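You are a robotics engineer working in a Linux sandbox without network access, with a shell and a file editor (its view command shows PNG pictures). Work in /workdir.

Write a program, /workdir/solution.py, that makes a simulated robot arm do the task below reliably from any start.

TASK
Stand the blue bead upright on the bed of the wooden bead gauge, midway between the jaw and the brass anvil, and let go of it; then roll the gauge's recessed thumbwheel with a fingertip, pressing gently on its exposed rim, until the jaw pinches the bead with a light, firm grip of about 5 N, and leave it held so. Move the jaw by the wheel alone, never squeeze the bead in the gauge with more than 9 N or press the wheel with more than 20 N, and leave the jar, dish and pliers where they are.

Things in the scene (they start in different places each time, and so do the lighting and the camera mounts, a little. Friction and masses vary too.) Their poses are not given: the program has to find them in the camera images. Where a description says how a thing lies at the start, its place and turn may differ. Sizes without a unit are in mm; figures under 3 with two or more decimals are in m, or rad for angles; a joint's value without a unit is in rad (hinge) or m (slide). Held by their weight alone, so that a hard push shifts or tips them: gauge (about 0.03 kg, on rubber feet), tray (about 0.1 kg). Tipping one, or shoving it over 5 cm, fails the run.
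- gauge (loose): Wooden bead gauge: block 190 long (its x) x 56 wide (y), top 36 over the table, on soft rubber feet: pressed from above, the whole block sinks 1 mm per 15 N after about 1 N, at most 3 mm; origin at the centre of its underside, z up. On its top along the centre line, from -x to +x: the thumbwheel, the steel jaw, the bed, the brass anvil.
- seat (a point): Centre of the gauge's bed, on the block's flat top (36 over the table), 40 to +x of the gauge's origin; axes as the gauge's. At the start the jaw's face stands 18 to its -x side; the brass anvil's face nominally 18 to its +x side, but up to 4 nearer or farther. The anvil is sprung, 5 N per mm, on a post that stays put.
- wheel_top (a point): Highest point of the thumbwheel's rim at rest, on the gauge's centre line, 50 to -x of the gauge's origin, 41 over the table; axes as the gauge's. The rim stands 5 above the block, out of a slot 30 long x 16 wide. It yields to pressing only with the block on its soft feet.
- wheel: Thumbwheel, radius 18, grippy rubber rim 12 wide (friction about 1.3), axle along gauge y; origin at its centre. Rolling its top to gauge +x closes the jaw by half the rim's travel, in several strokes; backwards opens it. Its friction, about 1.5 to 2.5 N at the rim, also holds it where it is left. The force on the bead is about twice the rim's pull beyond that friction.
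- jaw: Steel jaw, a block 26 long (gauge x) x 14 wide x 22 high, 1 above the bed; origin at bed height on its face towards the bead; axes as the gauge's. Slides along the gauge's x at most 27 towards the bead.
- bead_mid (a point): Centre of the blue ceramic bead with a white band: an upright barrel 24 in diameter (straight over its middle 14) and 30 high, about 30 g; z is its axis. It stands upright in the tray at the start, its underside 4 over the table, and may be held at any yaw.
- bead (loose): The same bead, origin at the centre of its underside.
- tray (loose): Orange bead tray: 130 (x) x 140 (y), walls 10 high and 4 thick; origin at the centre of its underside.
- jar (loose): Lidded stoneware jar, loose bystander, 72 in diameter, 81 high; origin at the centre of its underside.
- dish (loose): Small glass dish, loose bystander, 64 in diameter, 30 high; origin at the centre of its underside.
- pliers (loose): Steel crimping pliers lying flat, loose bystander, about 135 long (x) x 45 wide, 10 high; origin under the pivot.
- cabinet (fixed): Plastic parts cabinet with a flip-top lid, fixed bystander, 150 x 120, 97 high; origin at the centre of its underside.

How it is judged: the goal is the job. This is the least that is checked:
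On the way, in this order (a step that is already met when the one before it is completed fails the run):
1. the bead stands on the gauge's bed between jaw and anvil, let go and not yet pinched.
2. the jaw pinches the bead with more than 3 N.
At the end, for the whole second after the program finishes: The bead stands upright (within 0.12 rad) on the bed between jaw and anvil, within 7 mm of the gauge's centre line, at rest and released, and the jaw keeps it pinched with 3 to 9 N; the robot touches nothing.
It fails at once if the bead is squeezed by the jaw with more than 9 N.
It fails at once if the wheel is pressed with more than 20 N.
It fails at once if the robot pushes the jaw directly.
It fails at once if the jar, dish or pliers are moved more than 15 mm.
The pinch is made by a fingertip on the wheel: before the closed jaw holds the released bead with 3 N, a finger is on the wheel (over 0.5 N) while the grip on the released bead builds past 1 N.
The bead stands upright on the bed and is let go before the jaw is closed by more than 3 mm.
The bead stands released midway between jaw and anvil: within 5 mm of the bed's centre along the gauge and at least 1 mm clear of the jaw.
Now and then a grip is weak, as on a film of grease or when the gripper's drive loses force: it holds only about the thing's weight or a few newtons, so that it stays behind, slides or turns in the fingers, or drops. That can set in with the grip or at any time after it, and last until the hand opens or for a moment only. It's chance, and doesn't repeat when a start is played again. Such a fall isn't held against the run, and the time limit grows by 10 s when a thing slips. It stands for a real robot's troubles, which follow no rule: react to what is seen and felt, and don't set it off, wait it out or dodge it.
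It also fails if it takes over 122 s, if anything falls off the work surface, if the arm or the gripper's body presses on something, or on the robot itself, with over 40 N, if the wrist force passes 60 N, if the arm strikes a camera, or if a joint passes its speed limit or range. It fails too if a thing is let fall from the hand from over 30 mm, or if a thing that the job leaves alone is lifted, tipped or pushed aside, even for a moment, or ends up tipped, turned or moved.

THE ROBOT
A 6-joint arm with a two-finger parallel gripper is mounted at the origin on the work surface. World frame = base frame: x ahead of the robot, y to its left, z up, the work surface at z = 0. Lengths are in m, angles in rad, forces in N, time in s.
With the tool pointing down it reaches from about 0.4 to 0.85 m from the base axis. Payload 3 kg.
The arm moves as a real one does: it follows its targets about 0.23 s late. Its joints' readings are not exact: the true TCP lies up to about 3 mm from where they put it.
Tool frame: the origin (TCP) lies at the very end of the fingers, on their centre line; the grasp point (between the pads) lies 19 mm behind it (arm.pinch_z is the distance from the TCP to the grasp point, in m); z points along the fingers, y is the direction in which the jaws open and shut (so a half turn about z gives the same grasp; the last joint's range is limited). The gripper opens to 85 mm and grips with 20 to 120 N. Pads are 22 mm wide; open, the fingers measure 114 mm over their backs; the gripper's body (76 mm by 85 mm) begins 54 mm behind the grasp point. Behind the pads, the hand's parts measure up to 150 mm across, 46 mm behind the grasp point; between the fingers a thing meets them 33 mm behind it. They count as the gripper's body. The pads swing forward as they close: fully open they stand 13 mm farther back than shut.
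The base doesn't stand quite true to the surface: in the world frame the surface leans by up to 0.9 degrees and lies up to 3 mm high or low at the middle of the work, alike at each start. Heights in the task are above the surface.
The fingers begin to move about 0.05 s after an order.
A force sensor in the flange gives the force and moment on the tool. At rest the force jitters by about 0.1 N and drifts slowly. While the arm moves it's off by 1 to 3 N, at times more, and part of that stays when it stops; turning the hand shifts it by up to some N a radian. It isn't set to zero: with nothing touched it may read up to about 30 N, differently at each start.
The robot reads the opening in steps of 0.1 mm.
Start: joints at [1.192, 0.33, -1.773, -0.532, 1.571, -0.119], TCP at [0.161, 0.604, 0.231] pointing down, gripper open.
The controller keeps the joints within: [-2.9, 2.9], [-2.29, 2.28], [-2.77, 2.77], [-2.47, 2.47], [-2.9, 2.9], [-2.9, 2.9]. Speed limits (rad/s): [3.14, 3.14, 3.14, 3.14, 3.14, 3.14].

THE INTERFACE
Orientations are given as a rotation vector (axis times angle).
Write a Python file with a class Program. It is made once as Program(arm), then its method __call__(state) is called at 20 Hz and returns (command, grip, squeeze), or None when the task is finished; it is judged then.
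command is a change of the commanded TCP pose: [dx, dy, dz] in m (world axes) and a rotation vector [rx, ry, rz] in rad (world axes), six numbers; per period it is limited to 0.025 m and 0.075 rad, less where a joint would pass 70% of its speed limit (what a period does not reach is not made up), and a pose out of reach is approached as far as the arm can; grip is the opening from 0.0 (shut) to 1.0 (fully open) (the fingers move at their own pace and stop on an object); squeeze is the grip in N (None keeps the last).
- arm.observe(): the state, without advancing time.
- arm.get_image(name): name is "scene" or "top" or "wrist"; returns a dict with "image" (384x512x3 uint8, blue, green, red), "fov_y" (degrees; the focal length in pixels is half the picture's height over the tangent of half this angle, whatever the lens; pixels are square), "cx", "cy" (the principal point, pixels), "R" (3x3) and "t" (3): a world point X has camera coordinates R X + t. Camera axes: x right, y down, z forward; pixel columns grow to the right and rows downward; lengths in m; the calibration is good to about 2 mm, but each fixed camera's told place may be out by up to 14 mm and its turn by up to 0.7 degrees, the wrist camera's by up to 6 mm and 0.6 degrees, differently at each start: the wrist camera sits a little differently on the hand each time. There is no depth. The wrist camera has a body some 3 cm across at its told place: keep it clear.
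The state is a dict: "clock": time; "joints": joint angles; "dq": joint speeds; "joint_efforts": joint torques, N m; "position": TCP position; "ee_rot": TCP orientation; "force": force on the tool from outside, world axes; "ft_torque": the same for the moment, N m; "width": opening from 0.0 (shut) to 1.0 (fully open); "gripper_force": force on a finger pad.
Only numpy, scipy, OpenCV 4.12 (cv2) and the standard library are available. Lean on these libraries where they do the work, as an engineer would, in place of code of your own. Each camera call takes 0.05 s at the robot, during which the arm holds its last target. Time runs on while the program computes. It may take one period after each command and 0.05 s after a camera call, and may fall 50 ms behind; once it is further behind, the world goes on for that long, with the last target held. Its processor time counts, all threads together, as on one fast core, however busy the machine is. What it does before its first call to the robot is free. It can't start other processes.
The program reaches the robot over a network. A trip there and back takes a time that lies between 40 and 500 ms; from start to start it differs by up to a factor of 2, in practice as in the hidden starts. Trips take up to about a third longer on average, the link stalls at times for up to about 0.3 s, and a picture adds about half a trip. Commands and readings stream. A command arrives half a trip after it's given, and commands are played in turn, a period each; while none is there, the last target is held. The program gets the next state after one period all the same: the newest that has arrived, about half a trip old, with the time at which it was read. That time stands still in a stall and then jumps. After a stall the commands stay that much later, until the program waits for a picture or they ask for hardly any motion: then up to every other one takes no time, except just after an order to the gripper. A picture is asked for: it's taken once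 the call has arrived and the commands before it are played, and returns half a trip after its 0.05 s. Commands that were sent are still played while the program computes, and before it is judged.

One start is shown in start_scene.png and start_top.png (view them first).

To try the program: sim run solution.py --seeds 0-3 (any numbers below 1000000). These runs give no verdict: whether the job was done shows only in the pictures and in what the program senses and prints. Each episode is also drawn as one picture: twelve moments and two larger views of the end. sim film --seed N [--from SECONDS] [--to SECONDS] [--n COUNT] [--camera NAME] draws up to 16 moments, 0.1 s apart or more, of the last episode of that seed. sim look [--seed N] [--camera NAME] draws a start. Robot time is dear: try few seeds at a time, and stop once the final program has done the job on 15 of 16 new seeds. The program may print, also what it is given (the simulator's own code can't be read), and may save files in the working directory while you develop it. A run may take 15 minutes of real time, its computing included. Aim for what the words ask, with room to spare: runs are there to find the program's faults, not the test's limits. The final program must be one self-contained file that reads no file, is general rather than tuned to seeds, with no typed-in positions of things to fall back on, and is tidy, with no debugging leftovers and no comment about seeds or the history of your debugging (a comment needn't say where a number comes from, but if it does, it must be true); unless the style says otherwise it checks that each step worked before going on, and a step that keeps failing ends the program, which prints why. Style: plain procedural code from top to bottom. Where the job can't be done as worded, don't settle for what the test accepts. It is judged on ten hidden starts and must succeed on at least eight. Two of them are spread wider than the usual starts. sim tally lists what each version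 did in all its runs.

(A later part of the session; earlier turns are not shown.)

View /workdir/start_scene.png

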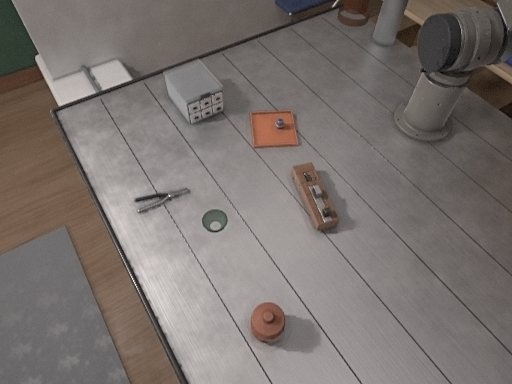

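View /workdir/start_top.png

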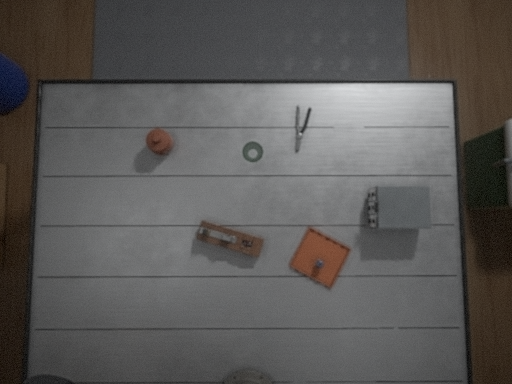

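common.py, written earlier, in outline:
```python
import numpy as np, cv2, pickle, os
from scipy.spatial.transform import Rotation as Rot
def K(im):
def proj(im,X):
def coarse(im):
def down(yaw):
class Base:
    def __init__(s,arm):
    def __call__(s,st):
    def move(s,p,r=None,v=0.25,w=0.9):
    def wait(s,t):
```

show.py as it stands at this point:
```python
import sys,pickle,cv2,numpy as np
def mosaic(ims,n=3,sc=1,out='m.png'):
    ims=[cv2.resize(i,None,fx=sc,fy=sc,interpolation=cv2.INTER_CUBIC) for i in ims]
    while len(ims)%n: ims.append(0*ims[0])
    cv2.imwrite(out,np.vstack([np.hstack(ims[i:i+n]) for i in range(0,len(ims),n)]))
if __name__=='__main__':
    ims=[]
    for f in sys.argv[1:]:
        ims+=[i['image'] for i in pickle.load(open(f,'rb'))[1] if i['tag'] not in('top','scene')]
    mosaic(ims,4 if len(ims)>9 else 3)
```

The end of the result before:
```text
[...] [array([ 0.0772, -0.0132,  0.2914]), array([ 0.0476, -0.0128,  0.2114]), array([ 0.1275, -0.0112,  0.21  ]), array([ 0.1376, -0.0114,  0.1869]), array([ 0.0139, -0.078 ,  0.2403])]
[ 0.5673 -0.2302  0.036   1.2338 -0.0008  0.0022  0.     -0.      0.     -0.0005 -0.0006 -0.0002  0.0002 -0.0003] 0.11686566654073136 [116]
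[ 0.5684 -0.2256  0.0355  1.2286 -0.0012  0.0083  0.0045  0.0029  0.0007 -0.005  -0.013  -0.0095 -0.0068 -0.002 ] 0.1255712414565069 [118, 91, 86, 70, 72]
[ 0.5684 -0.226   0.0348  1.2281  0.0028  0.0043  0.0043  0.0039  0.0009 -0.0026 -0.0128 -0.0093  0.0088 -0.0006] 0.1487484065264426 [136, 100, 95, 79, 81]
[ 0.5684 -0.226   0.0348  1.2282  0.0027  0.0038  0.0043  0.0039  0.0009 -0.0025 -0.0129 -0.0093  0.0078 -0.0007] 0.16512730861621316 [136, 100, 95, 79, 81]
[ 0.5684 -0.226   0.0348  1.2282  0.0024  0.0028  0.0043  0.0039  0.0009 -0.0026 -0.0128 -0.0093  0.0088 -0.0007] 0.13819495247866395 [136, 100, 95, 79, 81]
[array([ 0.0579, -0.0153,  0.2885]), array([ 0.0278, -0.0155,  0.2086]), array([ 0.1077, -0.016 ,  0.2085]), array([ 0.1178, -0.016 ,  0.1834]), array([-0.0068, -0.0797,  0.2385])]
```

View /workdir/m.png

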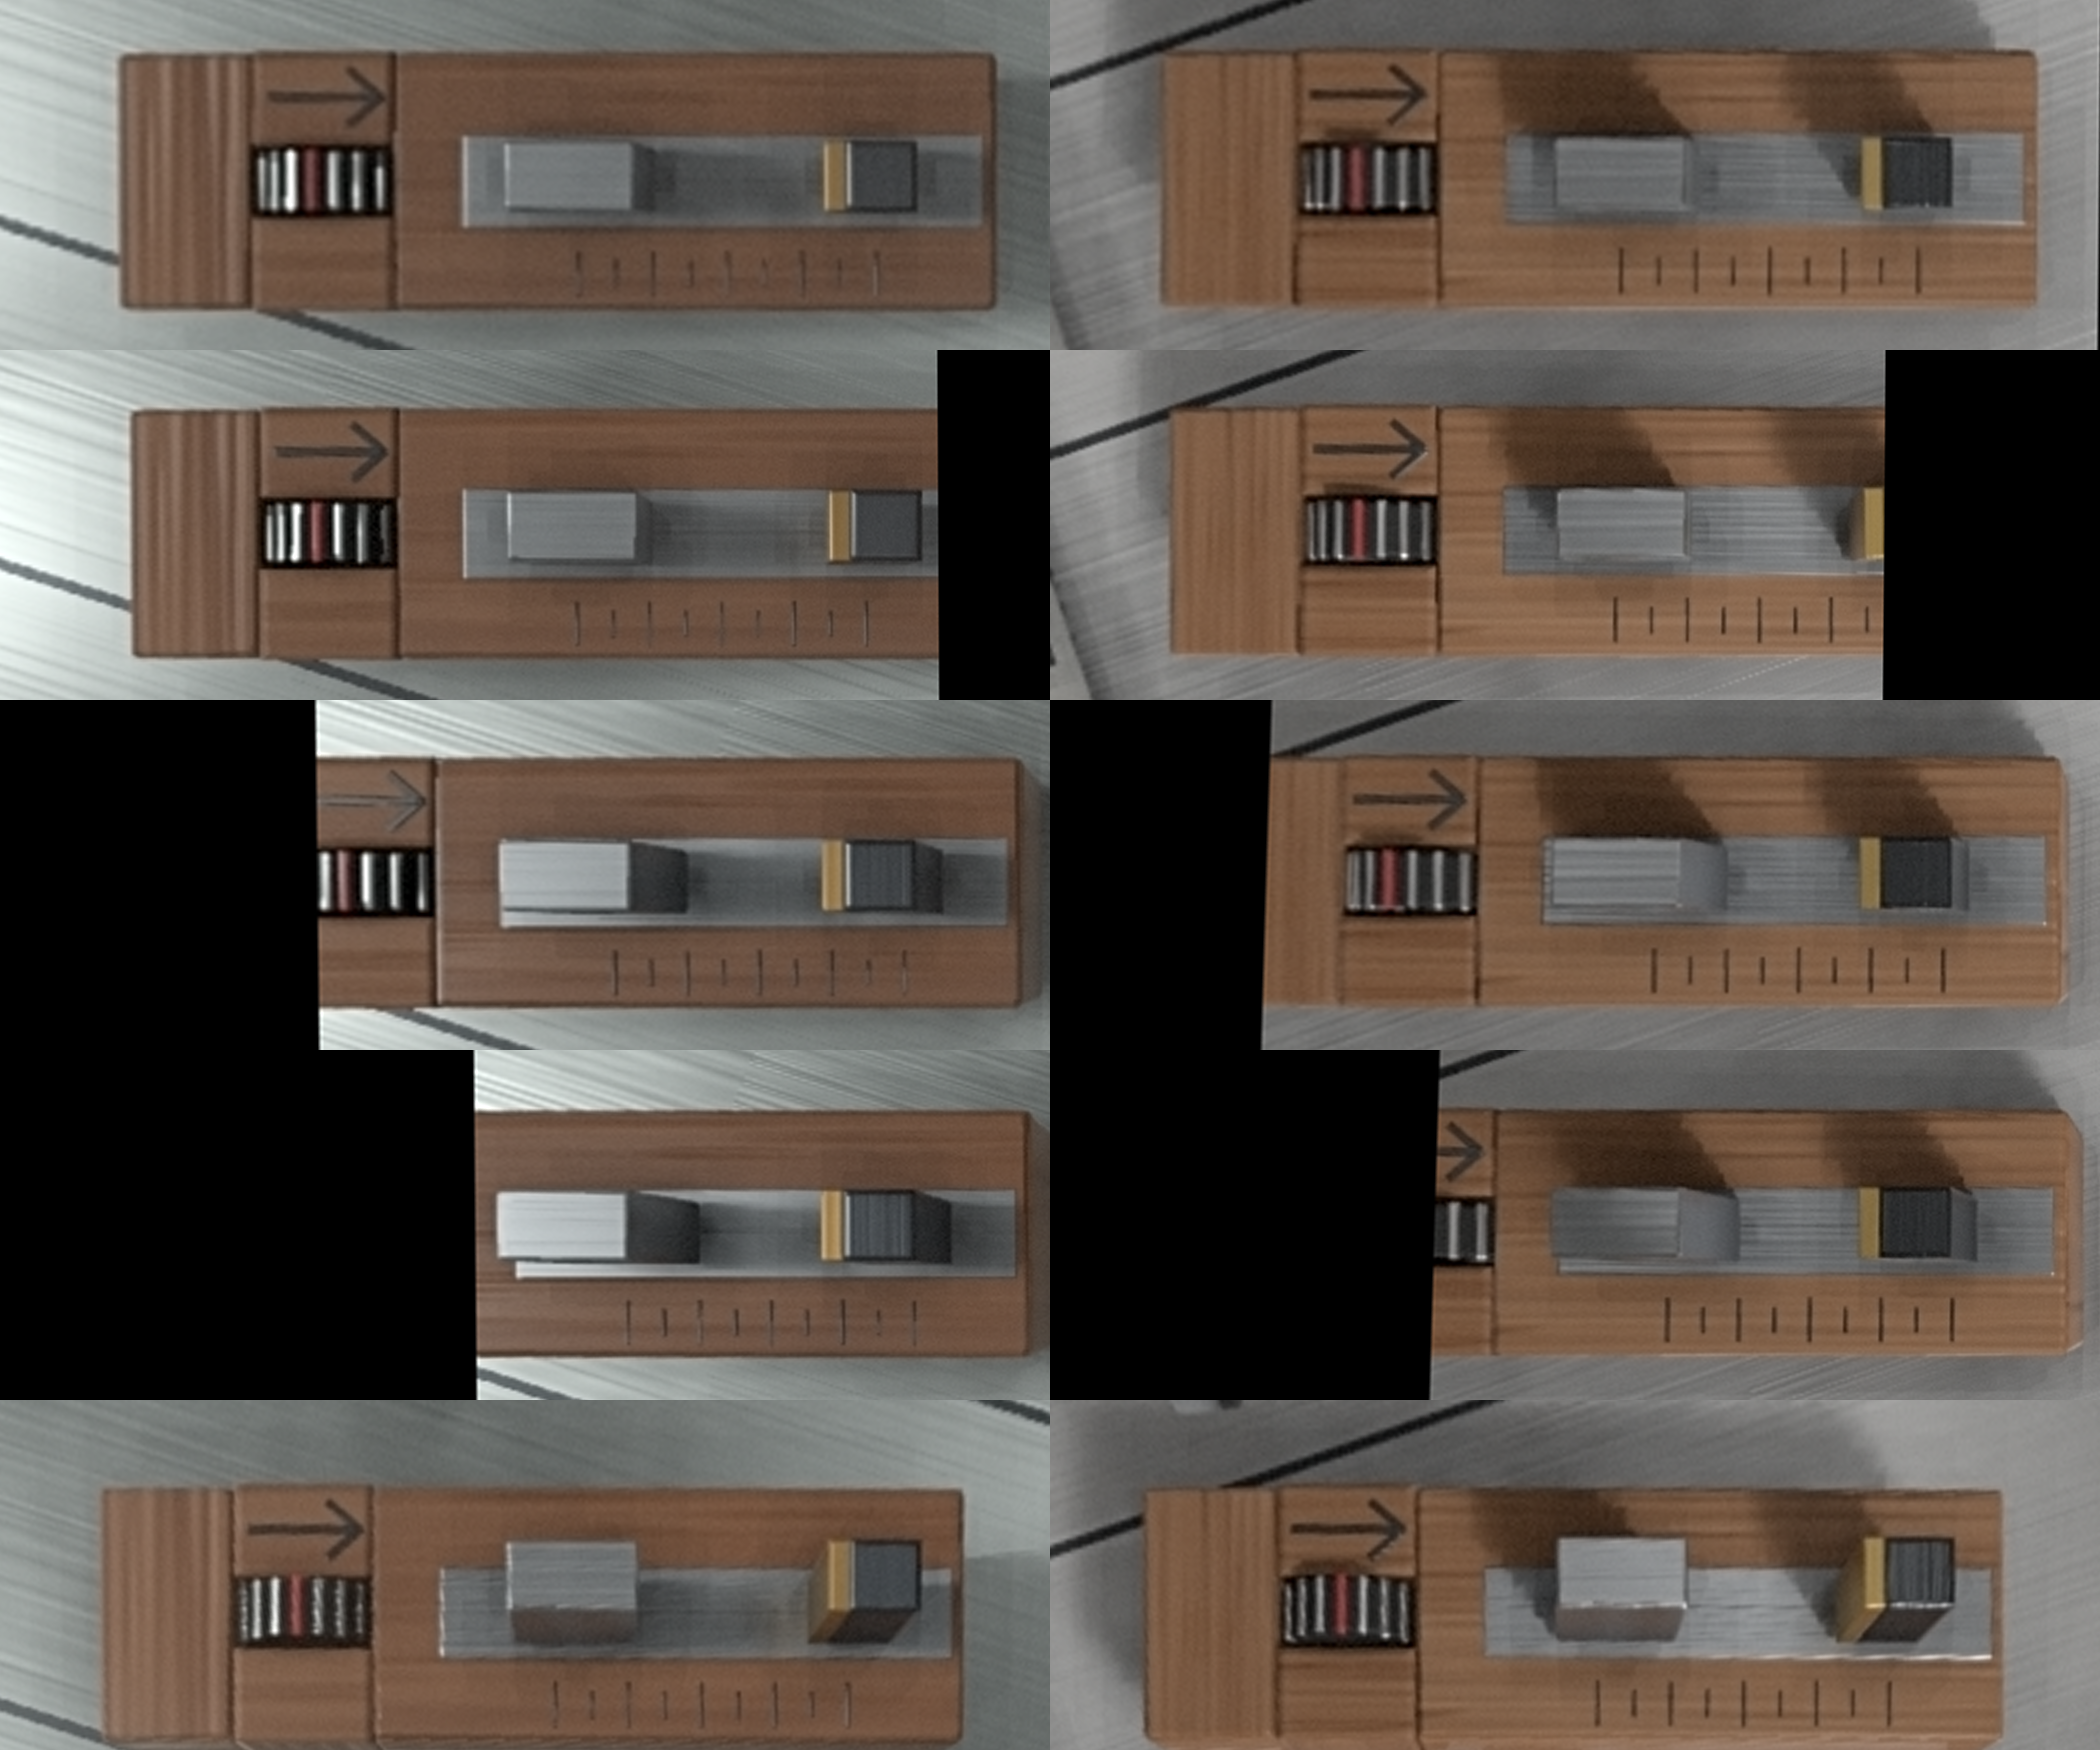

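```bash
cd /workdir; cat > a3.py <<'E'
from common import *
from show import mosaic
out=[];o2=[]
for f in ('d/p1_1.pkl','d/p1_2.pkl'):
    log,ims=pickle.load(open(f,'rb'))
    for im in ims[-2:]:
        I=im['image'].astype('f4'); b=cv2.GaussianBlur((I[...,0]-I[...,2])/(I[...,0]+I[...,2]+20),(0,0),1)
        v,u=np.unravel_index(cv2.GaussianBlur(b,(0,0),8).argmax(),b.shape)
        out.append(im['image'][v-40:v+40,u-40:u+40]); c=b[v-40:v+40,u-40:u+40]
        o2.append(np.dstack([c>.2,c>.1,c>0]).astype('u1')*255)
mosaic(out+o2,4,5)
E
python3 a3.py
```

View /workdir/m.png

```text
Traceback (most recent call last):
  File "/workdir/a3.py", line 11, in <module>
    mosaic(out+o2,4,5)
    ~~~~~~^^^^^^^^^^^^
  File "/workdir/show.py", line 5, in mosaic
    cv2.imwrite(out,np.vstack([np.hstack(ims[i:i+n]) for i in range(0,len(ims),n)]))
                               ~~~~~~~~~^^^^^^^^^^^^
ValueError: all the input array dimensions except for the concatenation axis must match exactly, but along dimension 0, the array at index 0 has size 215 and the array at index 1 has size 400
```

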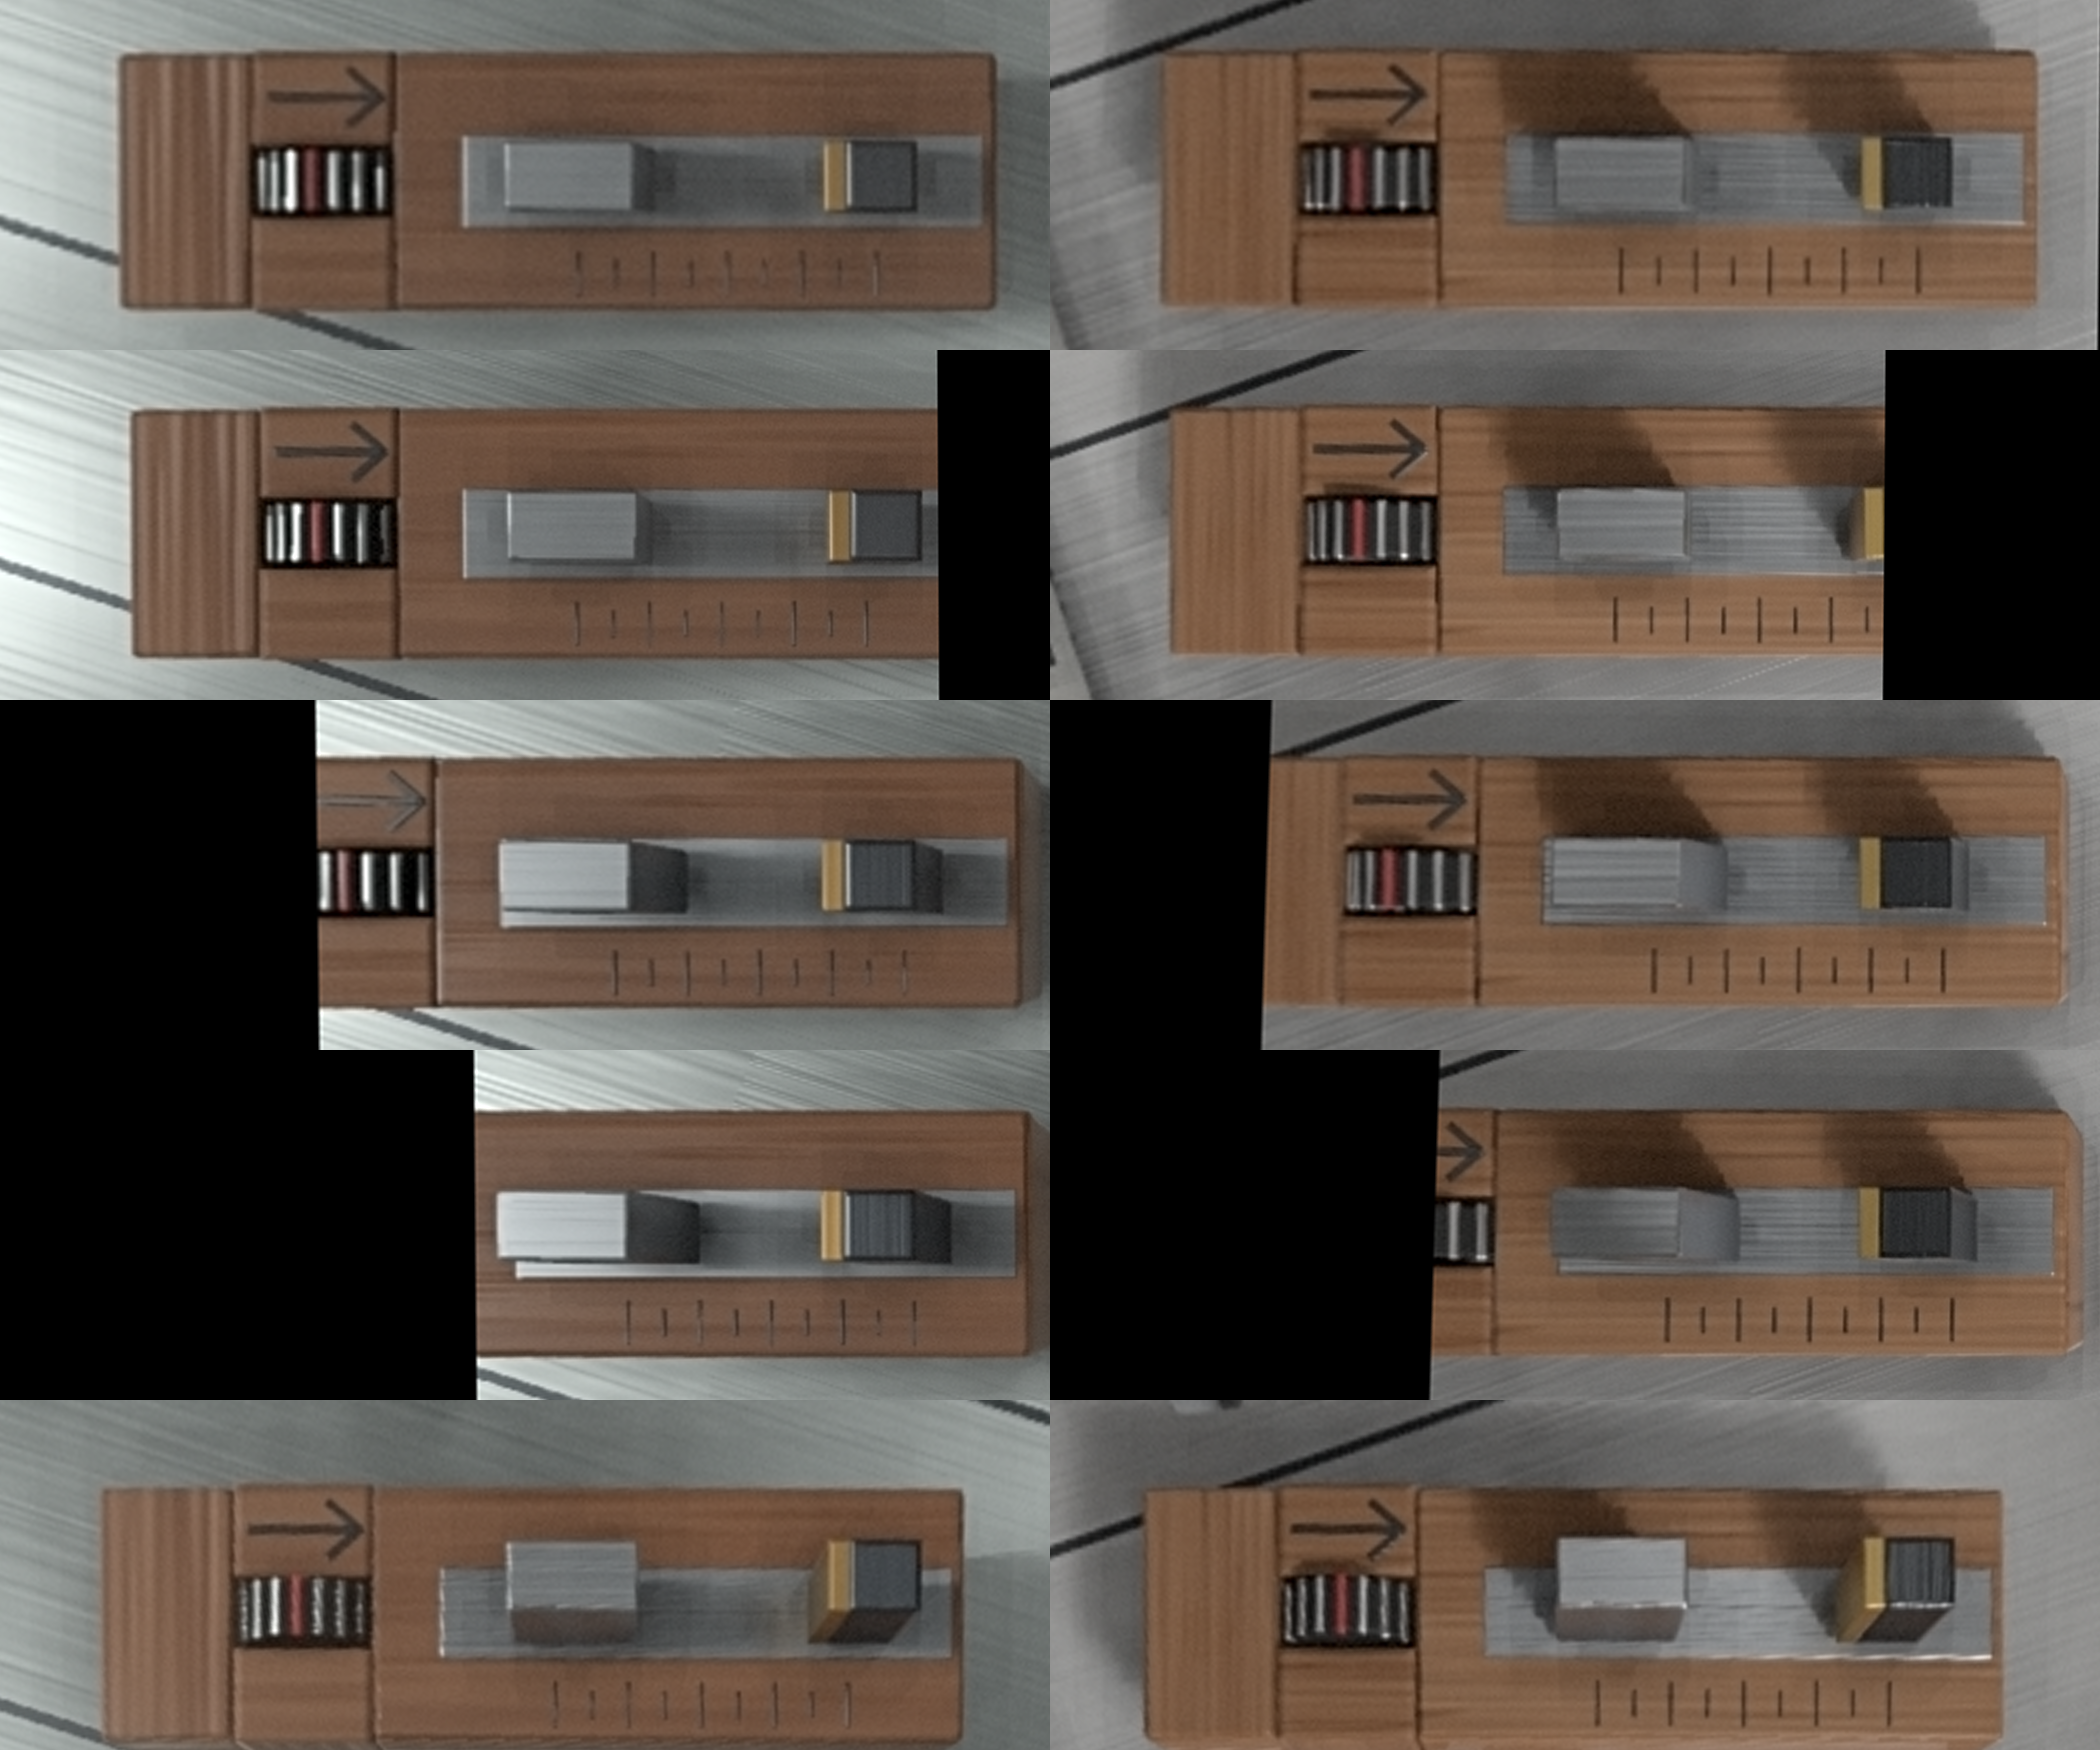

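```bash
cd /workdir; cat > a3.py <<'E'
from common import *
from show import mosaic
out=[];o2=[]
pts=iter([(216,204),(206,242),(252,204),(254,241)])
for f in ('d/p1_1.pkl','d/p1_2.pkl'):
    log,ims=pickle.load(open(f,'rb'))
    for im in ims[-2:]:
        I=im['image'].astype('f4'); m=np.median(I.reshape(-1,3),0); print(m); I=I/m*m.mean()
        b=cv2.GaussianBlur((I[...,0]-I[...,2])/(I[...,0]+I[...,2]+20),(0,0),1)
        u,v=next(pts)
        out.append(im['image'][v-40:v+40,u-40:u+40]); c=b[v-40:v+40,u-40:u+40]
        o2.append(np.dstack([c>.15,c>.08,c>-.1]).astype('u1')*255)
mosaic(out+o2,4,5)
E
python3 a3.py
```

View /workdir/m.png

```text
[106. 110. 111.]
[106. 112. 117.]
[119. 120. 134.]
[121. 122. 147.]
```

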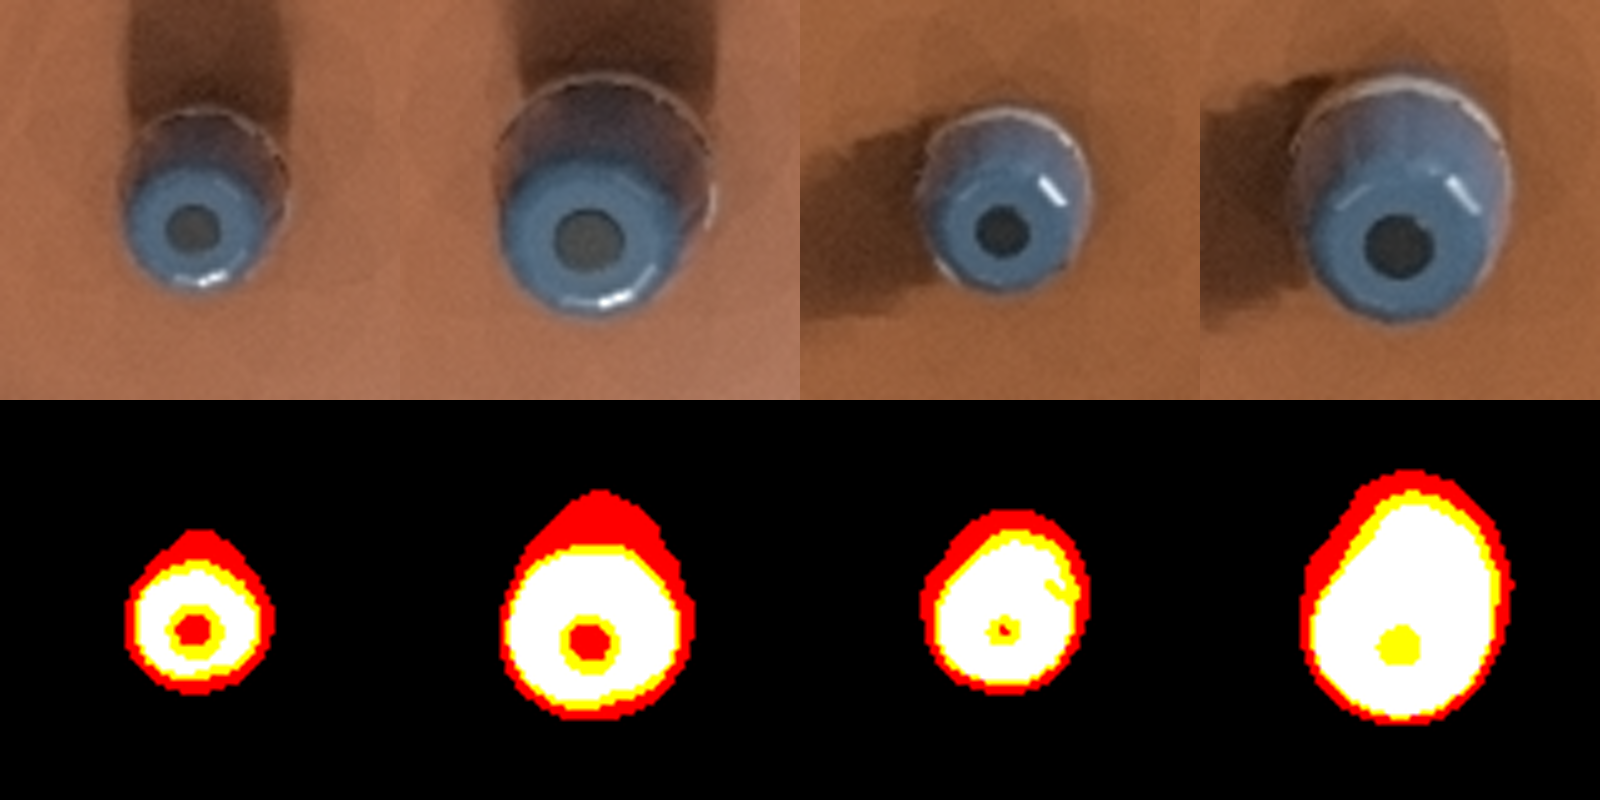

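```bash
cd /workdir; cat > v1.py <<'E'
from types import SimpleNamespace

import cv2
import numpy as np
from scipy.ndimage import gaussian_filter1d, map_coordinates
from scipy.optimize import least_squares
from scipy.spatial.transform import Rotation

DT = 0.05
MM = 0.001
UP = np.array([0.0, 0.0, 1.0])

class Failure(Exception):
    pass

def intrinsics(picture):
    f = 0.5 * picture["image"].shape[0] / np.tan(np.radians(picture["fov_y"]) / 2)
    return f, np.array([picture["cx"], picture["cy"]])

def camera_pose(picture, mount):
    turn = Rotation.from_rotvec(mount[3:6]).as_matrix()
    R, t = turn @ picture["R"], turn @ picture["t"] + mount[:3]
    return R, -R.T @ t

def project(picture, mount, points):
    R, centre = camera_pose(picture, mount)
    f, principal = intrinsics(picture)
    local = (points - centre) @ R.T
    return local[..., :2] / local[..., 2:] * f * (1 + mount[6]) + principal

def frame_rot(frame):
    return Rotation.from_rotvec([frame[4], frame[5], 0]) * Rotation.from_rotvec(frame[3] * UP)

def to_world(frame, points):
    return np.asarray(points) @ frame_rot(frame).as_matrix().T + frame[:3]

def to_frame(frame, points):
    return (np.asarray(points) - frame[:3]) @ frame_rot(frame).as_matrix()

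def level(point, yaw=0.0):
    return np.r_[point, yaw, 0.0, 0.0]

def rectify(picture, mount, frame, xs, ys, z=0.0):
    grid = np.dstack([*np.meshgrid(xs, ys), np.full((len(ys), len(xs)), z)])
    pixels = project(picture, mount, to_world(frame, grid)).astype(np.float32)
    return cv2.remap(picture["image"], pixels, None, cv2.INTER_CUBIC).astype(np.float32)

def warm_mask(patch):
    warmth = (patch[..., 2] - patch[..., 0]) / (patch[..., 2] + patch[..., 0] + 10)
    warmth = cv2.GaussianBlur(warmth, (0, 0), 1)
    return np.clip((warmth - np.median(warmth) - 0.05) / 0.1, 0, 1)

def best_rectangle(mask, step, length, width, yaws):
    n = int((np.hypot(length, width) / 2 + 0.02) / step)
    x, y = np.meshgrid(*[np.arange(-n, n + 1) * step] * 2)
    best = (-1, 0, 0, 0)
    for yaw in yaws:
        c, s = np.cos(yaw), np.sin(yaw)
        outside = np.maximum(abs(c * x + s * y) - length / 2, abs(c * y - s * x) - width / 2)
        inner, outer = (outside < 0) & (outside > -0.016), (outside >= 0) & (outside < 0.014)
        kernel = inner / inner.sum() - outer / outer.sum()
        _, score, _, (col, row) = cv2.minMaxLoc(cv2.filter2D(mask, -1, kernel, borderType=cv2.BORDER_CONSTANT))
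        best = max(best, (score, col, row, yaw))
    return best

def find_layout(picture):
    step = 4 * MM
    xs, ys = np.arange(0.25, 0.9, step), np.arange(-0.55, 0.55, step)
    mask = warm_mask(rectify(picture, np.zeros(7), level([0, 0, 0.02]), xs, ys))
    tray_score, col, row, _ = best_rectangle(mask, step, 0.135, 0.135, np.radians(np.arange(0, 90, 8)))
    tray = np.array([xs[col], ys[row], 0.0])
    cv2.circle(mask, (col, row), int(0.07 / step), 0, -1)
    score, col, row, yaw = best_rectangle(mask, step, 0.19, 0.056, np.radians(np.arange(0, 180, 5)))
    print('layout',tray_score,score,tray,xs[col],ys[row],yaw)
    return tray, level([xs[col], ys[row], 0.036], yaw)

def orient_gauge(picture, gauge):
    step = 2 * MM
    xs, ys = np.arange(-0.15, 0.15, step), np.arange(-0.09, 0.09, step)
    mask = warm_mask(rectify(picture, np.zeros(7), gauge, xs, ys))
    score, col, row, yaw = best_rectangle(mask, step, 0.19, 0.056, np.radians(np.arange(-10, 11, 2)))
    gauge = level(to_world(gauge, [xs[col], ys[row], 0]), gauge[3] + yaw)
    wood = warm_mask(rectify(picture, np.zeros(7), gauge, xs, ys))[abs(ys) < 0.005].mean(0)
    a, b = wood[abs(xs - 0.08) < 0.01].mean(), wood[abs(xs + 0.08) < 0.01].mean()
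    print('orient',score,a,b)
    if a > b:
        gauge[3] += np.pi
    return gauge

def edge_samples(eye, with_strip):
    samples = []
    for side in (1, -1):
        if side * eye[1] < 0.028:
            samples += [([x, side * 0.028, 0], [0, side, 0]) for x in np.arange(-0.09, 0.091, 0.005)]
        if side * eye[0] < 0.095:
            samples += [([side * 0.095, y, 0], [side, 0, 0]) for y in np.arange(-0.024, 0.025, 0.003)]
    if with_strip:
        for y in np.arange(-0.008, 0.009, 0.002):
            if eye[0] < 0.08:
                samples.append(([-0.02, y, 0], [1, 0, 0]))
            if eye[0] > 0.05:
                samples.append(([0.092, y, 0], [-1, 0, 0]))
    return np.array(samples, float).transpose(1, 0, 2)

def find_edges(picture, mount, gauge, reach):
    image = picture["image"].astype(np.float32)
    points, normals = edge_samples(to_frame(gauge, camera_pose(picture, mount)[1]), reach < 0.004)
    offsets = np.arange(-reach - 0.001, reach + 0.001, 0.1 * MM)
    pixels = project(picture, mount, to_world(gauge, points[:, None] + offsets[:, None] * normals[:, None]))
    warmth = map_coordinates(image[..., 2] - image[..., 0], [pixels[..., 1], pixels[..., 0]], order=1, cval=np.nan)
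    fall = np.nan_to_num(-gaussian_filter1d(warmth, 8, order=1, truncate=3))
    peak = fall.argmax(1)
    good = (fall.max(1) > 0.6) & np.isfinite(warmth).all(1) & (abs(offsets[peak]) < reach)
    return points[good], np.cross(normals[good], UP), pixels[np.arange(len(peak)), peak][good]

def fit_gauge(pictures, gauge, mount, spread, reaches):
    prior = np.r_[gauge, mount]
    guess = prior
    for reach in reaches:
        edges = [find_edges(p, guess[6:], guess[:6], reach) for p in pictures]

        def misfit(x):
            errors = []
            for picture, (points, tangents, found) in zip(pictures, edges):
                a, b = project(picture, x[6:], to_world(x[:6], [points, points + MM * tangents]))
                along, off = b - a, found - a
                errors.append((off[:, 0] * along[:, 1] - off[:, 1] * along[:, 0]) / np.hypot(*along.T))
            return np.concatenate([*errors, 0.5 * (x - prior) / spread])

        fit = least_squares(misfit, guess, loss="soft_l1", f_scale=0.5, x_scale=spread, max_nfev=12)
        guess = fit.x
    print('fit',guess,np.median(abs(fit.fun)),[len(e[0]) for e in edges])
    return guess[:6], guess[6:]

def peak_position(values, index):
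    a, b, c = values[index - 1:index + 2]
    return index + 0.5 * (a - c) / (a - 2 * b + c - 1e-9)

def find_anvil(picture, mount, gauge):
    step = 0.05 * MM
    xs, ys = np.arange(0.048, 0.088, step), np.arange(-0.005, 0.0051, 0.0005)
    blue, green, red = rectify(picture, mount, gauge, xs, ys, 0.024).mean(0).T
    slope = gaussian_filter1d(red - blue, 6, order=1)
    return xs[slope.argmax()], xs[slope.argmin()]

def find_dot(picture, mount, near, reach):
    step = 0.4 * MM
    xs = np.arange(-reach - 0.008, reach + 0.008, step)
    patch = rectify(picture, mount, level(near), xs, xs)
    blue = np.clip(patch[..., 0] - patch[..., 2], 0, 60)
    radius = np.hypot(*np.meshgrid(*[np.arange(-18, 19) * step] * 2))
    dot, ring = radius < 0.0035, (radius > 0.0035) & (radius < 0.007)
    score = cv2.filter2D(blue, -1, ring / ring.sum() - dot / dot.sum())
    _, best, _, (col, row) = cv2.minMaxLoc(score)
    p = near + [xs[col], xs[row], 0]
    print('dot',best,p)
    return p if best > 12 else None

def triangulate(sights):
    planes = []
    for eye, point in sights:
        ray = (point - eye) / np.linalg.norm(point - eye)
        planes.append(np.eye(3) - np.outer(ray, ray))
    return np.linalg.solve(sum(planes), sum(P @ eye for P, (eye, _) in zip(planes, sights)))

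def pointing_down(yaw, pitch=0.0):
    return Rotation.from_euler("ZYX", [yaw, pitch, np.pi])

def wait(seconds):
    for _ in range(round(seconds / DT)):
        yield

def move(bot, position, rotation=None, speed=0.3):
    start, start_rot = bot.position, bot.rotation
    shift = position - start
    turn = np.zeros(3) if rotation is None else (rotation * start_rot.inv()).as_rotvec()
    distance = np.linalg.norm(shift)
    seconds = max(1.5 * distance / speed, 1.5 * np.linalg.norm(turn) / 1.3, np.sqrt(6 * distance / 0.8), 0.2)
    for u in np.linspace(0, 1, int(seconds / DT) + 2)[1:]:
        u = u * u * (3 - 2 * u)
        bot.position, bot.rotation = start + u * shift, Rotation.from_rotvec(u * turn) * start_rot
        yield

def settle(bot):
    yield from wait(0.4)
    recent = []
    for _ in range(60):
        recent.append((bot.state["clock"], bot.state["position"]))
        old = [p for t, p in recent if t < bot.state["clock"] - 0.19]
        if old and np.linalg.norm(old[-1] - recent[-1][1]) < 0.08 * MM and np.linalg.norm(bot.position - old[-1]) < 2 * MM:
            return
        yield

def look_from(bot, eye, rotation):
    yield from move(bot, eye - rotation.apply(bot.eye), rotation)
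    yield from wait(0.5)
    return bot.arm.get_image("wrist")

def mean_force(bot, seconds=0.25):
    readings = []
    for _ in range(round(seconds / DT)):
        readings.append(bot.state["force"])
        yield
    return np.mean(readings, 0)

def touch_down(bot, depth, speed, threshold):
    yield from settle(bot)
    zero = yield from mean_force(bot)
    for _ in range(int(depth / speed / DT)):
        if bot.state["force"][2] - zero[2] > threshold:
            return zero
        bot.position = bot.position - speed * DT * UP
        yield
    raise Failure("no touch")

def job(bot):
    wrist = bot.arm.get_image("wrist")
    bot.eye = bot.rotation.inv().apply(camera_pose(wrist, np.zeros(7))[1] - bot.position)
    tray, gauge = find_layout(bot.arm.get_image("top"))
    pictures = [(yield from look_from(bot, to_world(gauge, [0, -0.01, 0.26]), pointing_down(gauge[3] - np.pi / 2, -0.15)))]
    gauge = orient_gauge(pictures[0], gauge)
    spread = np.array([0.05, 0.05, 0.006, 0.2, 0.01, 0.01, 0.004, 0.004, 0.004, 0.007, 0.007, 0.007, 0.005])
    gauge, mount = fit_gauge(pictures, gauge, np.zeros(7), spread, [0.008])
    yaw = gauge[3]
    for eye, pitch in (([0.0, 0, 0.27], -0.33), ([0.085, 0, 0.19], 0.1), ([0.06, 0, 0.19], -0.1)):
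        pictures.append((yield from look_from(bot, to_world(gauge, eye), pointing_down(yaw, pitch))))
    gauge, mount = fit_gauge(pictures, np.r_[gauge[:2], 0.036, gauge[3], 0, 0], np.zeros(7), spread, [0.014, 0.003, 0.002])
    yaw = gauge[3]
    down = pointing_down(yaw)
    ahead = down.apply([1, 0, 0])
    anvil, back = find_anvil(pictures[-1], mount, gauge)
    print('anvil', anvil, back, bot.state['clock'])
    top = np.r_[tray[:2], gauge[2] - 0.002]
    p1 = yield from look_from(bot, top + 0.07 * ahead + 0.23 * UP, down)
    top = find_dot(p1, mount, top, 0.08)
    s1 = (camera_pose(p1, mount)[1], top)
    p2 = yield from look_from(bot, top - 0.0 * ahead + 0.18 * UP, down)
    top = find_dot(p2, mount, top, 0.015)
    top = triangulate([s1, (camera_pose(p2, mount)[1], top)])
    print('top', top, bot.state['clock'])
    bot.grip = 0.55
    yield from move(bot, top + 0.02 * UP)
    yield from wait(0.5)
    p3 = bot.arm.get_image("wrist")
    t3 = find_dot(p3, mount, top, 0.01)
    top = triangulate([(camera_pose(p3, mount)[1], t3), (camera_pose(p2, mount)[1], top)])
    print('top', top, bot.state['clock'])
    yield from move(bot, top - 0.022 * UP, speed=0.08)
    yield from wait(0.3)
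    bot.grip, bot.squeeze = 0.0, 30
    yield from wait(1.2)
    bot.arm.get_image("wrist")
    print('width', bot.arm.observe()['width'] * 85)
    yield from move(bot, bot.position + 0.07 * UP)
    seat = to_world(gauge, [(0.022 + anvil) / 2, 0, 0.008])
    yield from move(bot, seat + 0.035 * UP)
    yield from wait(0.5)
    bot.arm.get_image("wrist")
    yield from move(bot, seat + 0.004 * UP, speed=0.08)
    yield from touch_down(bot, 0.012, 0.002, 2.0)
    print('placed', bot.state['position'] - seat, bot.state['clock'])
    bot.position = bot.position + 0.0008 * UP
    yield from wait(0.5)
    bot.grip = 0.55
    yield from wait(0.8)
    yield from move(bot, seat + 0.04 * UP)
    bot.grip = 0.0
    view = to_world(gauge, [0.062, 0, 0.182])
    p = yield from look_from(bot, view, down)
    print('anvil', find_anvil(p, mount, gauge), to_frame(gauge, find_dot(p, mount, to_world(gauge, [0.04, 0, 0.03]), 0.015)))
    travel = 2 * (anvil - 0.022 - 0.024 + 0.0008)
    clear = 0.004
    for k in range(2):
        length = travel / 2
        start = to_world(gauge, [-0.05 - length / 2, 0, 0.005])
        yield from move(bot, start + 0.03 * UP)
        yield from move(bot, start + clear * UP, speed=0.08)
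        zero = yield from touch_down(bot, 0.012, 0.0012, 2.0)
        print('wheel', bot.state['position'] - start, bot.state['clock'])
        for i in range(30 + int(length / 0.002 / DT) + 20):
            f = bot.state['force'] - zero
            bot.position = bot.position + UP * np.clip((f[2] - 8) * 0.00008, -0.001, 0.001) * DT
            if 30 <= i < 30 + int(length / 0.002 / DT):
                bot.position = bot.position + ahead * 0.002 * DT
            yield
        yield from move(bot, bot.position + 0.003 * UP, speed=0.004)
        yield from move(bot, bot.position + 0.025 * UP)
        p = yield from look_from(bot, view, down)
        print('anvil', find_anvil(p, mount, gauge), to_frame(gauge, find_dot(p, mount, to_world(gauge, [0.04, 0, 0.03]), 0.015)))
    bot.gauge, bot.mount = gauge, mount

class Program:
    def __init__(self, arm):
        self.bot = SimpleNamespace(arm=arm, state=None, position=None, rotation=None, grip=1.0, squeeze=None)
        self.steps = job(self.bot)

    def __call__(self, state):
        bot = self.bot
        bot.state = state
        if bot.position is None:
            bot.position, bot.rotation = np.array(state["position"]), Rotation.from_rotvec(state["ee_rot"])
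        position, rotation = bot.position, bot.rotation
        try:
            next(self.steps)
        except StopIteration:
            return None
        except Failure as failure:
            print("Stopped:", failure)
            return None
        return np.r_[bot.position - position, (bot.rotation * rotation.inv()).as_rotvec()], bot.grip, bot.squeeze
E
cat > wrap.py <<'E'


import pickle as _pk, traceback as _tb
np.set_printoptions(precision=4, suppress=True, linewidth=170)
_Inner = Program
class _Arm:
    def __init__(s, arm): s.a = arm; s.ims = []; s.pinch_z = arm.pinch_z
    def observe(s): return s.a.observe()
    def get_image(s, n):
        im = s.a.get_image(n); s.ims.append(dict(im, tag=n, st=s.a.observe())); return im
class Program:
    def __init__(s, arm):
        s.arm = _Arm(arm); s.p = _Inner(s.arm); s.log = []
    def __call__(s, st):
        try: r = s.p(st)
        except Exception:
            print(_tb.format_exc()); r = None
        b = s.p.bot
        s.log.append(dict(st, cmd=np.array(b.position), grip=b.grip))
        if r is None:
            name = 'd/r_%s_%04d.pkl' % (_TAG, int(abs(s.arm.ims[0]['t'][0] + s.log[0]['force'][0]) * 1e4) % 10000)
            _pk.dump((s.log, s.arm.ims, {k: v for k, v in vars(b).items() if isinstance(v, (np.ndarray, float))}), open(name, 'wb')); print(name)
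        return r
E
cat > dev.sh <<'E'
#!/bin/bash
# dev.sh file tag seeds
(cat $1; echo "_TAG='$2'"; cat wrap.py) > dev_$2.py; sim run dev_$2.py --seeds $3
E
chmod +x dev.sh; ./dev.sh v1.py a 0-1
```

```text
seed 0: ran (74.62 s, 0.25 s of it while the program computed)
  peaks (forces smoothed over 0.04 s; joint_speed as a share of its limit): {'wrist_N': 16.65, 'joint_speed': 0.45}
  printed:
    layout 0.7268374562263489 0.7294417023658752 [0.558 0.106 0.   ] 0.5740000000000003 -0.22599999999999976 1.2217304763960306
    orient 0.8852200508117676 0.0 1.0
    fit [ 0.5643 -0.2256  0.0348  1.2344  0.0055  0.0024  0.     -0.0001  0.0005 -0.0019 -0.0019 -0.0003 -0.    ] 0.1535808784990743 [108]
    fit [ 0.5684 -0.2261  0.0351  1.2368 -0.0011  0.0047  0.005   0.004  -0.002  -0.0015 -0.0159 -0.0015 -0.0122] 0.1843536242937166 [117, 117, 100, 105]
    anvil 0.05715000000000026 0.06120000000000038 13.025
    dot 26.12006378173828 [0.5676 0.0976 0.0331]
    dot 33.3993034362793 [0.567  0.0978 0.0331]
    top [0.5673 0.0978 0.0334] 18.2
    dot 30.51587677001953 [0.5673 0.0978 0.0334]
    top [0.5673 0.0978 0.0334] 20.2583
    width 22.358782201405152
    placed [0.     0.0002 0.0044] 31.275
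    dot 40.29297637939453 [ 0.5803 -0.1885  0.065 ]
    anvil (np.float64(0.05705000000000026), np.float64(0.061100000000000376)) [0.0394 0.0013 0.03  ]
    wheel [ 0.0004 -0.0001  0.0002] 42.4167
    dot 40.62324523925781 [ 0.5803 -0.1885  0.065 ]
    anvil (np.float64(0.05705000000000026), np.float64(0.061100000000000376)) [0.0394 0.0013 0.03  ]
    wheel [0.0004 0.0001 0.0003] 61.3167
    dot 40.356929779052734 [ 0.5807 -0.1885  0.065 ]
    anvil (np.float64(0.05705000000000026), np.float64(0.061100000000000376)) [0.0395 0.0009 0.03  ]
    d/r_a_2980.pkl
seed 1: ran (72.73 s, 0.28 s of it while the program computed)
  peaks (forces smoothed over 0.04 s; joint_speed as a share of its limit): {'wrist_N': 14.79, 'joint_speed': 0.45}
  printed:
    layout 0.7093362212181091 0.7840897440910339 [ 0.546 -0.194  0.   ] 0.5900000000000003 0.19400000000000062 1.9198621771937625
    orient 0.9087077379226685 0.0 1.0
    fit [ 0.5919  0.1821  0.034   1.887  -0.0043 -0.0071  0.     -0.0001  0.0009  0.0021  0.0029  0.0004  0.0004] 0.17040751799532577 [108]
    fit [ 0.5977  0.1782  0.034   1.8893 -0.0022 -0.0096 -0.0015  0.002  -0.0002 -0.0052 -0.0107 -0.0001 -0.0045] 0.20228482034157752 [117, 112, 117, 103]
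    anvil 0.059650000000000335 0.06375000000000045 10.75
    dot 25.328580856323242 [ 0.5384 -0.2044  0.032 ]
    dot 28.90982437133789 [ 0.5378 -0.2038  0.032 ]
    top [ 0.538  -0.2037  0.0341] 15.9167
    dot 29.909381866455078 [ 0.5384 -0.2037  0.0341]
    top [ 0.5382 -0.2037  0.0342] 17.8417
    width 22.358782201405152
    placed [0.0001 0.0003 0.0033] 29.025
    dot 24.38779640197754 [0.5843 0.2156 0.0638]
    anvil (np.float64(0.059650000000000335), np.float64(0.06380000000000045)) [0.0396 0.0008 0.03  ]
    wheel [0.0004 0.0004 0.0011] 39.0
    dot 24.36823844909668 [0.5843 0.2156 0.0638]
    anvil (np.float64(0.059650000000000335), np.float64(0.06380000000000045)) [0.0396 0.0008 0.03  ]
    wheel [0.0004 0.0004 0.0012] 58.2167
    dot 23.99374008178711 [0.5831 0.218  0.0638]
    anvil (np.float64(0.059650000000000335), np.float64(0.06375000000000045)) [0.0423 0.0011 0.03  ]
    d/r_a_9530.pkl
seed 0 drawn, picture: /workdir/pics/film_5_0.png
seed 1 drawn, picture: /workdir/pics/film_5_1.png
2 run
```

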